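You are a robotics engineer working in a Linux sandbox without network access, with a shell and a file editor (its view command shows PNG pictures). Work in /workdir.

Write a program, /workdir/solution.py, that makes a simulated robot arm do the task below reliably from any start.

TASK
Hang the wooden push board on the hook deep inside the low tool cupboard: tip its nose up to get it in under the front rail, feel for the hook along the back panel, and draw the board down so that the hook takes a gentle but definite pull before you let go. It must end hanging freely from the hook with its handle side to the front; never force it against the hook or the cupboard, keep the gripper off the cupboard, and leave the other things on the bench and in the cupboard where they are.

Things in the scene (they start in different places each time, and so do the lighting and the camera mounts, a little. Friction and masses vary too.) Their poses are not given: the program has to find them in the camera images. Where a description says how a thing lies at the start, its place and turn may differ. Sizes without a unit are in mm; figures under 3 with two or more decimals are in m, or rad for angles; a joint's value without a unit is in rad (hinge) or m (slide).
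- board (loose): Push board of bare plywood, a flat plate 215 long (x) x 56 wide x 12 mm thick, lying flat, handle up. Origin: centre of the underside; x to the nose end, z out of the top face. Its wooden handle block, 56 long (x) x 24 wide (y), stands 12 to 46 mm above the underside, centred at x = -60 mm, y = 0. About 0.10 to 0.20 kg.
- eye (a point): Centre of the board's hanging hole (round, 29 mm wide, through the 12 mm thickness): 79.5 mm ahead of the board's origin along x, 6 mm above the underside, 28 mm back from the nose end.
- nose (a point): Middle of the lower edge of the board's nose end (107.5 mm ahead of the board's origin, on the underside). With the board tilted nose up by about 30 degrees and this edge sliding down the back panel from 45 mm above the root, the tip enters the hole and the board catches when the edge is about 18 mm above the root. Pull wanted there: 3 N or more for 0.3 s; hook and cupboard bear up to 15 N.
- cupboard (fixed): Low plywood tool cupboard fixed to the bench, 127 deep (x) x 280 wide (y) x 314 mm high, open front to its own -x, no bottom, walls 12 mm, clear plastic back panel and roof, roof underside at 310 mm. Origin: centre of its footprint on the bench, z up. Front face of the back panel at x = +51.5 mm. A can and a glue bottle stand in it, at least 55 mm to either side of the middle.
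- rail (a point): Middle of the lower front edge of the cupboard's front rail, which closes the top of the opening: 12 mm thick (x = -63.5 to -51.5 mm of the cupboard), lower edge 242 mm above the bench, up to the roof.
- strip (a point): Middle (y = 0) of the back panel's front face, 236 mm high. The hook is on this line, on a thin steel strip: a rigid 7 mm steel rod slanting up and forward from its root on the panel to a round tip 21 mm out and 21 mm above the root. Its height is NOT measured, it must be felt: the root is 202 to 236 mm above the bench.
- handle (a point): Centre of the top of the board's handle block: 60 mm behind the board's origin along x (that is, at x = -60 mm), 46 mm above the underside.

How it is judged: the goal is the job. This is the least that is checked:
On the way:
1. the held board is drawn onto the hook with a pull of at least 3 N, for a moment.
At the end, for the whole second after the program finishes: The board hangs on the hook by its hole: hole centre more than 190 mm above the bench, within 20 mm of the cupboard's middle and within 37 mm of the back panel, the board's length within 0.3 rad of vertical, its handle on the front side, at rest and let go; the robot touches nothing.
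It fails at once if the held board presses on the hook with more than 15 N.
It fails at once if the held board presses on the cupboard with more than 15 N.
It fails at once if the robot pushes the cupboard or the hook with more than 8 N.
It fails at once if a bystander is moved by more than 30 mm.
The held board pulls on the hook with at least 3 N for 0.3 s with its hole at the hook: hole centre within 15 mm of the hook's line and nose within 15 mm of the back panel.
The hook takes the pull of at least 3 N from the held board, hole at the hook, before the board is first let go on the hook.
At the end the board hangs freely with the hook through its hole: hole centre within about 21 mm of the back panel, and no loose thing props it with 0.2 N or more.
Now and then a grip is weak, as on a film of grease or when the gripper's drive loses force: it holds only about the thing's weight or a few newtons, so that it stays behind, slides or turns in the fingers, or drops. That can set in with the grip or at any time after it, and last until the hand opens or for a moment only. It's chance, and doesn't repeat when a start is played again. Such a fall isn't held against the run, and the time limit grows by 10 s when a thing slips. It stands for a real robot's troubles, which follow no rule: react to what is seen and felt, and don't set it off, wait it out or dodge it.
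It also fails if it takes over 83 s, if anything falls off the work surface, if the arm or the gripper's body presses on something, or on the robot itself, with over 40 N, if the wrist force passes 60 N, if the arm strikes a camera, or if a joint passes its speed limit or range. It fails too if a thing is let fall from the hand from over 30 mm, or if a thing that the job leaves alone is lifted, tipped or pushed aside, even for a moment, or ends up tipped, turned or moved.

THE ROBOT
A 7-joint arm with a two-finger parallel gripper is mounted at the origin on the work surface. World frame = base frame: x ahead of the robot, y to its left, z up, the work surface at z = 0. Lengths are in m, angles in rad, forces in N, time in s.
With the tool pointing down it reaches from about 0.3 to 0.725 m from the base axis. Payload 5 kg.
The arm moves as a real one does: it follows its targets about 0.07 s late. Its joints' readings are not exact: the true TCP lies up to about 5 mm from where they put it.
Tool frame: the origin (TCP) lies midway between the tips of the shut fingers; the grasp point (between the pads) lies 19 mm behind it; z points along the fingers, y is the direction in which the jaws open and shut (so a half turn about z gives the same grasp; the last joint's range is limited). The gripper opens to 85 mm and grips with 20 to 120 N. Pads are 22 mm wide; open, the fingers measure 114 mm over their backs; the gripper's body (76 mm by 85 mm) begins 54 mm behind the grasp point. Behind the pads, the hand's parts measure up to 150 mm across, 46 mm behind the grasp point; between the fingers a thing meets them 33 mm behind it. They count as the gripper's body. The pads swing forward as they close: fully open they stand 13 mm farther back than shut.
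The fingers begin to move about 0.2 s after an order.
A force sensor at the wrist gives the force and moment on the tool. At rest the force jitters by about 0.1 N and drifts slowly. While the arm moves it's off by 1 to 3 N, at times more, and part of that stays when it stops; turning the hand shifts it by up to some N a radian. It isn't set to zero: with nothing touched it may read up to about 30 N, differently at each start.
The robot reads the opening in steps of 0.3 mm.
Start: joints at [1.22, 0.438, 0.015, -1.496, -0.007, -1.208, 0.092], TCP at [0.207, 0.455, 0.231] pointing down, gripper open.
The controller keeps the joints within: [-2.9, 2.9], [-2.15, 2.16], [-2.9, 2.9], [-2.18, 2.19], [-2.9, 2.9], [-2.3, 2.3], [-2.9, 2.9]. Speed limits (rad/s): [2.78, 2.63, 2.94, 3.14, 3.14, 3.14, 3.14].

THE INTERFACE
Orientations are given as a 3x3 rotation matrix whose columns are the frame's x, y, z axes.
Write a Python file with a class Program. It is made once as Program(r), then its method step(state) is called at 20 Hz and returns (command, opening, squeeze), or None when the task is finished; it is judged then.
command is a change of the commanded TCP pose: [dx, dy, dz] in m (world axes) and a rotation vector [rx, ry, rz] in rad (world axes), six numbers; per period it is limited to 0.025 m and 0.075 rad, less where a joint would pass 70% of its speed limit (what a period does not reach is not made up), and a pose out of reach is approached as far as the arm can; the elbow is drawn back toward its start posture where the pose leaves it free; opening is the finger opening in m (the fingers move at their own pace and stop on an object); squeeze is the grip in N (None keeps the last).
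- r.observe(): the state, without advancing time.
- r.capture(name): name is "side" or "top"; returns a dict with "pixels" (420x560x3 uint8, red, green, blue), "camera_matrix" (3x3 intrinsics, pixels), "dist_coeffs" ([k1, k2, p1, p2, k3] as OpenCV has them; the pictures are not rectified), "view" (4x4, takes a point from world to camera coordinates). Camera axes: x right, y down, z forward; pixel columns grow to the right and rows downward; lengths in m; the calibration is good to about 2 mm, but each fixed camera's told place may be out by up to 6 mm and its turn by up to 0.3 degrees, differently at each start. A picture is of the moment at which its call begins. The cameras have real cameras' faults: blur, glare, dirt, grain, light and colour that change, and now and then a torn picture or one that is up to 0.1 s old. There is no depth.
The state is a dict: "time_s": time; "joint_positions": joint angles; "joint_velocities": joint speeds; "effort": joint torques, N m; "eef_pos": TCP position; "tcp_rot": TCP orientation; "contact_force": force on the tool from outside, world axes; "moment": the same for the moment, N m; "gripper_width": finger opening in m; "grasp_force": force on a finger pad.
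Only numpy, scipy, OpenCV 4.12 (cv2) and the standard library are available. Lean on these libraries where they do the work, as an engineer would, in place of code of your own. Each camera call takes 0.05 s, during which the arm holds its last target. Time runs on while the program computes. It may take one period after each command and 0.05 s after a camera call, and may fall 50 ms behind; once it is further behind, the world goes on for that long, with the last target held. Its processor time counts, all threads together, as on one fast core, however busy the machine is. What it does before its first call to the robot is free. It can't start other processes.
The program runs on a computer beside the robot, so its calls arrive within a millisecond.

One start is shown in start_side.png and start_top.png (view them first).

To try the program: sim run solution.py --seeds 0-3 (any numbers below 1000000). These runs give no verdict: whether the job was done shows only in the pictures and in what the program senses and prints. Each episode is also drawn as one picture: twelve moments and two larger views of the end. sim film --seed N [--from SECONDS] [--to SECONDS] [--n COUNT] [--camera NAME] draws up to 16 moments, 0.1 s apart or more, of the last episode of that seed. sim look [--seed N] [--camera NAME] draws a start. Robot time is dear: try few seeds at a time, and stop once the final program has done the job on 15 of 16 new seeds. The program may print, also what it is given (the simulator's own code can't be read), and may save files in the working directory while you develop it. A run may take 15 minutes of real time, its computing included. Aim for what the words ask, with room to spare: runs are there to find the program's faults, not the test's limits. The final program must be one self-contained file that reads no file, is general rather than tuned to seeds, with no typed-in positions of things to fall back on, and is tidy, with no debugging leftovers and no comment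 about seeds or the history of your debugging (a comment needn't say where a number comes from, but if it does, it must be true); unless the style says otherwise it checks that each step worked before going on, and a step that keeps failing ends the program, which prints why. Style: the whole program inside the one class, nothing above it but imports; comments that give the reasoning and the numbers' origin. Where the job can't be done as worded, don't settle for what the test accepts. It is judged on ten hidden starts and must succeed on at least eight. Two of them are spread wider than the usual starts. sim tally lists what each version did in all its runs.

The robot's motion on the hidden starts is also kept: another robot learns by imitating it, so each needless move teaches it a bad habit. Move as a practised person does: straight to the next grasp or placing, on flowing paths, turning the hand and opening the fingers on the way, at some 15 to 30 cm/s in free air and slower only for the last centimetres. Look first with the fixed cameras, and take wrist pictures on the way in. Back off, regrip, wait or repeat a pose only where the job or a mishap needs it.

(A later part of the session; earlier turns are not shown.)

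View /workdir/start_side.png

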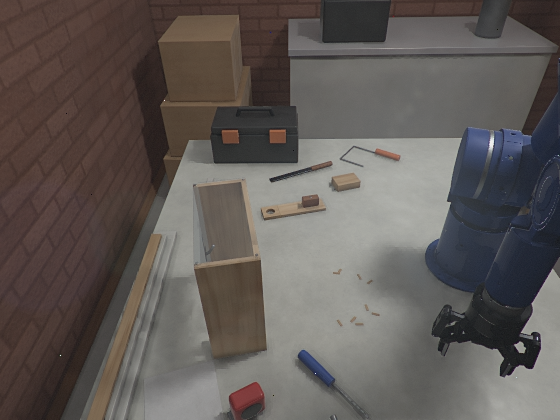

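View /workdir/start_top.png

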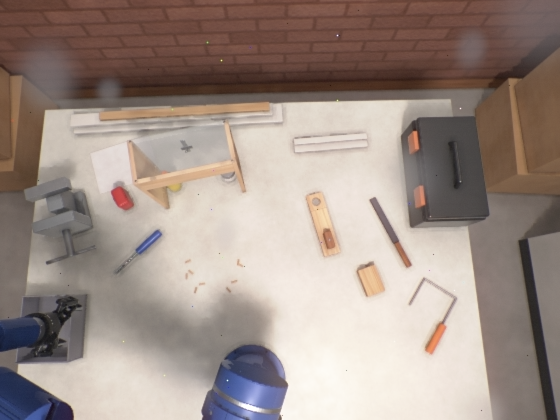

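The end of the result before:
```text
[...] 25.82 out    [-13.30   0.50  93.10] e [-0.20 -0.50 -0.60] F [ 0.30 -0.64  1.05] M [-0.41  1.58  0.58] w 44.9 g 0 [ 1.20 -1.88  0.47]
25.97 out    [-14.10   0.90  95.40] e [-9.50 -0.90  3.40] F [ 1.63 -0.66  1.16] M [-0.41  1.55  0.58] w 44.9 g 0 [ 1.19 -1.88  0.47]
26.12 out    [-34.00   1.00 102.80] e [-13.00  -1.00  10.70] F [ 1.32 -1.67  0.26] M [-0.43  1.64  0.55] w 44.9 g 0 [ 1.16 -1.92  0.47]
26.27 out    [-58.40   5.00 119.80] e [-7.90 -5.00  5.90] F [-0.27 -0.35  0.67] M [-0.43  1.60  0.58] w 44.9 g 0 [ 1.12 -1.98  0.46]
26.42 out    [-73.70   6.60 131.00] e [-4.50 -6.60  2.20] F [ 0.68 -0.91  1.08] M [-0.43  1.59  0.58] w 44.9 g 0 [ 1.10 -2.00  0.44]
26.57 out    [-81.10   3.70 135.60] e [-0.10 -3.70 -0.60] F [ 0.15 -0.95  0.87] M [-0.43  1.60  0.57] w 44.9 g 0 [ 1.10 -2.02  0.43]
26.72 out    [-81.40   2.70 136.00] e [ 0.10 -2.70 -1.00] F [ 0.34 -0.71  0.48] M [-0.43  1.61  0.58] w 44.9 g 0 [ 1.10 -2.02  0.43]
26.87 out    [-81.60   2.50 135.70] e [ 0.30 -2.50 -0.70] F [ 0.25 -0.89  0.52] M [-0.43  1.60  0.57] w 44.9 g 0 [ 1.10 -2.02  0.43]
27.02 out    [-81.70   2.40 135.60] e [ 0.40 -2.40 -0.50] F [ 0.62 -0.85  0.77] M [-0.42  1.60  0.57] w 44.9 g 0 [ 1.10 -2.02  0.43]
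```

View /workdir/pics/film_13_0.png

```bash
cd /workdir; cat > sh.py <<'E'
import pickle,cv2,numpy as np,sys
log,shots,C=pickle.load(open('data/e1.pkl','rb'))
a=[];b=[]
for k in ('front','in','hook','turned','end'):
    d=shots[k][0]
    a.append(cv2.resize(d['top'][0]['pixels'][100:320,130:290,::-1],None,fx=2.5,fy=2.5,interpolation=cv2.INTER_CUBIC))
    b.append(cv2.resize(d['side'][0]['pixels'][130:350,170:330,::-1],None,fx=2.5,fy=2.5,interpolation=cv2.INTER_CUBIC))
cv2.imwrite('pics/z.png',np.vstack([np.hstack(a),np.hstack(b)]))
# kinematics
from scipy.spatial.transform import Rotation as Ro
from scipy.optimize import least_squares
Q=np.array([s['joint_positions'] for _,s,_ in log]);P=np.array([s['eef_pos'] for _,s,_ in log]);Rm=np.array([s['tcp_rot'] for _,s,_ in log])
import itertools
for sg in itertools.product((1,-1),repeat=3):
    s3,s5,s7=sg
    R=Ro.from_euler('ZY',Q[:,:2]);z1=R.apply([0,0,1])
    R=R*Ro.from_euler('ZY',np.c_[s3*Q[:,2],-Q[:,3]]);z2=R.apply([0,0,1])
    R=R*Ro.from_euler('ZY',np.c_[s5*Q[:,4],-Q[:,5]]);z3=R.apply([0,0,1])
    A=np.stack([np.tile([0,0,1],(len(Q),1)),z1,z2,z3],-1).reshape(-1,4)
    x=np.linalg.lstsq(A,P.ravel(),rcond=None)[0];print(sg,x,np.abs(A@x-P.ravel()).max(),np.abs(z3-Rm[:,:,2]).max())
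np.set_printoptions(precision=2,suppress=True)
for i in range(0,len(log),20): print(log[i][0],Q[i])
E
python3 sh.py; sim tally
```

View /workdir/pics/z.png

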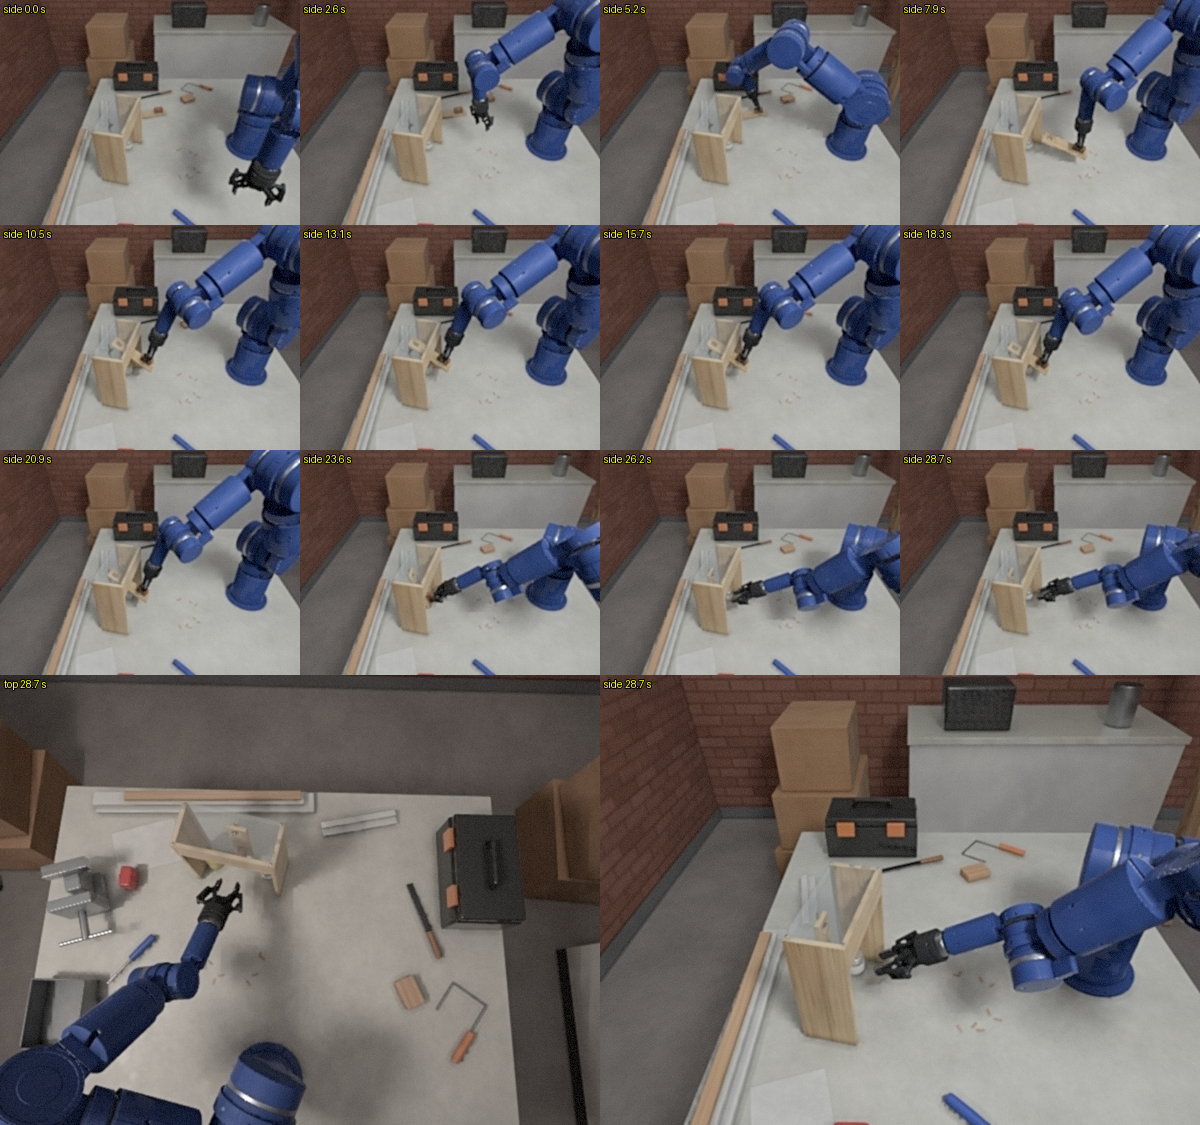

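```text
(1, 1, 1) [0.44411621 0.3495004  0.36130807 0.37955963] 0.05099487008143769 6.661338147750939e-16
(1, 1, -1) [0.44411621 0.3495004  0.36130807 0.37955963] 0.05099487008143769 6.661338147750939e-16
(1, -1, 1) [0.58269926 0.2656934  0.41786504 0.40410707] 0.1555364544225536 0.30537028708172453
(1, -1, -1) [0.58269926 0.2656934  0.41786504 0.40410707] 0.1555364544225536 0.30537028708172453
(-1, 1, 1) [-0.62917257  0.68648008  0.10024981 -0.33052283] 0.32968389943525805 1.1422855754573644
(-1, 1, -1) [-0.62917257  0.68648008  0.10024981 -0.33052283] 0.32968389943525805 1.1422855754573644
(-1, -1, 1) [-0.56975791  0.60018316  0.18126946 -0.41007924] 0.4005326823219413 1.5437634887513836
(-1, -1, -1) [-0.56975791  0.60018316  0.18126946 -0.41007924] 0.4005326823219413 1.5437634887513836
reach [ 1.22  0.44  0.02 -1.5  -0.01 -1.21  0.09]
reach [ 0.95  0.33 -0.16 -1.75  0.07 -1.15 -0.15]
reach [ 0.36  0.49 -0.26 -1.71  0.08 -1.13 -0.53]
reach [-0.2   0.88 -0.17 -1.28 -0.04 -1.21 -0.62]
grip [-0.31  1.01 -0.08 -1.22 -0.12 -1.16 -0.58]
carry [-0.31  0.84 -0.05 -1.3  -0.12 -1.23 -0.52]
carry [ 0.16  0.38 -0.19 -1.91  0.09 -0.94  0.08]
w [ 0.62  0.4  -0.14 -1.89  0.03 -0.82  0.66]
in [ 0.68  0.43 -0.2  -1.91 -0.06 -0.65  0.74]
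in [ 0.61  0.46 -0.23 -1.74 -0.14 -0.68  0.71]
panel [ 0.59  0.45 -0.21 -1.72 -0.14 -0.71  0.7 ]
panel [ 0.57  0.47 -0.2  -1.7  -0.14 -0.72  0.69]
panel [ 0.54  0.48 -0.18 -1.68 -0.15 -0.72  0.68]
w [ 0.53  0.49 -0.17 -1.66 -0.15 -0.73  0.68]
down [ 0.53  0.49 -0.17 -1.67 -0.15 -0.72  0.68]
down [ 0.53  0.5  -0.17 -1.68 -0.15 -0.7   0.69]
down [ 0.53  0.51 -0.17 -1.69 -0.15 -0.67  0.69]
down [ 0.53  0.52 -0.18 -1.7  -0.15 -0.65  0.69]
down [ 0.54  0.53 -0.18 -1.71 -0.15 -0.63  0.69]
w [ 0.54  0.54 -0.18 -1.71 -0.15 -0.62  0.69]
turn [ 0.71  0.62 -0.36 -1.83 -0.2  -0.35  0.82]
turn [ 0.96  0.91 -0.66 -1.91 -0.04  0.08  0.88]
turn [ 1.03  1.18 -0.74 -1.91  0.34  0.38  0.74]
open [ 1.01  1.22 -0.7  -1.88  0.52  0.47  0.59]
out [ 1.11  1.12 -0.7  -1.98  0.62  0.46  0.5 ]
version 1, grab.py: 12 runs, on seeds 0-11; peak wrist force 0 N, highest fall 0 mm, largest shift of a thing to be left alone 0 mm
version 2, e1.py: 1 runs, on seeds 0; peak wrist force 10 N, highest fall 0 mm, largest shift of a thing to be left alone 0 mm
The program as it stands hasn't run.
```

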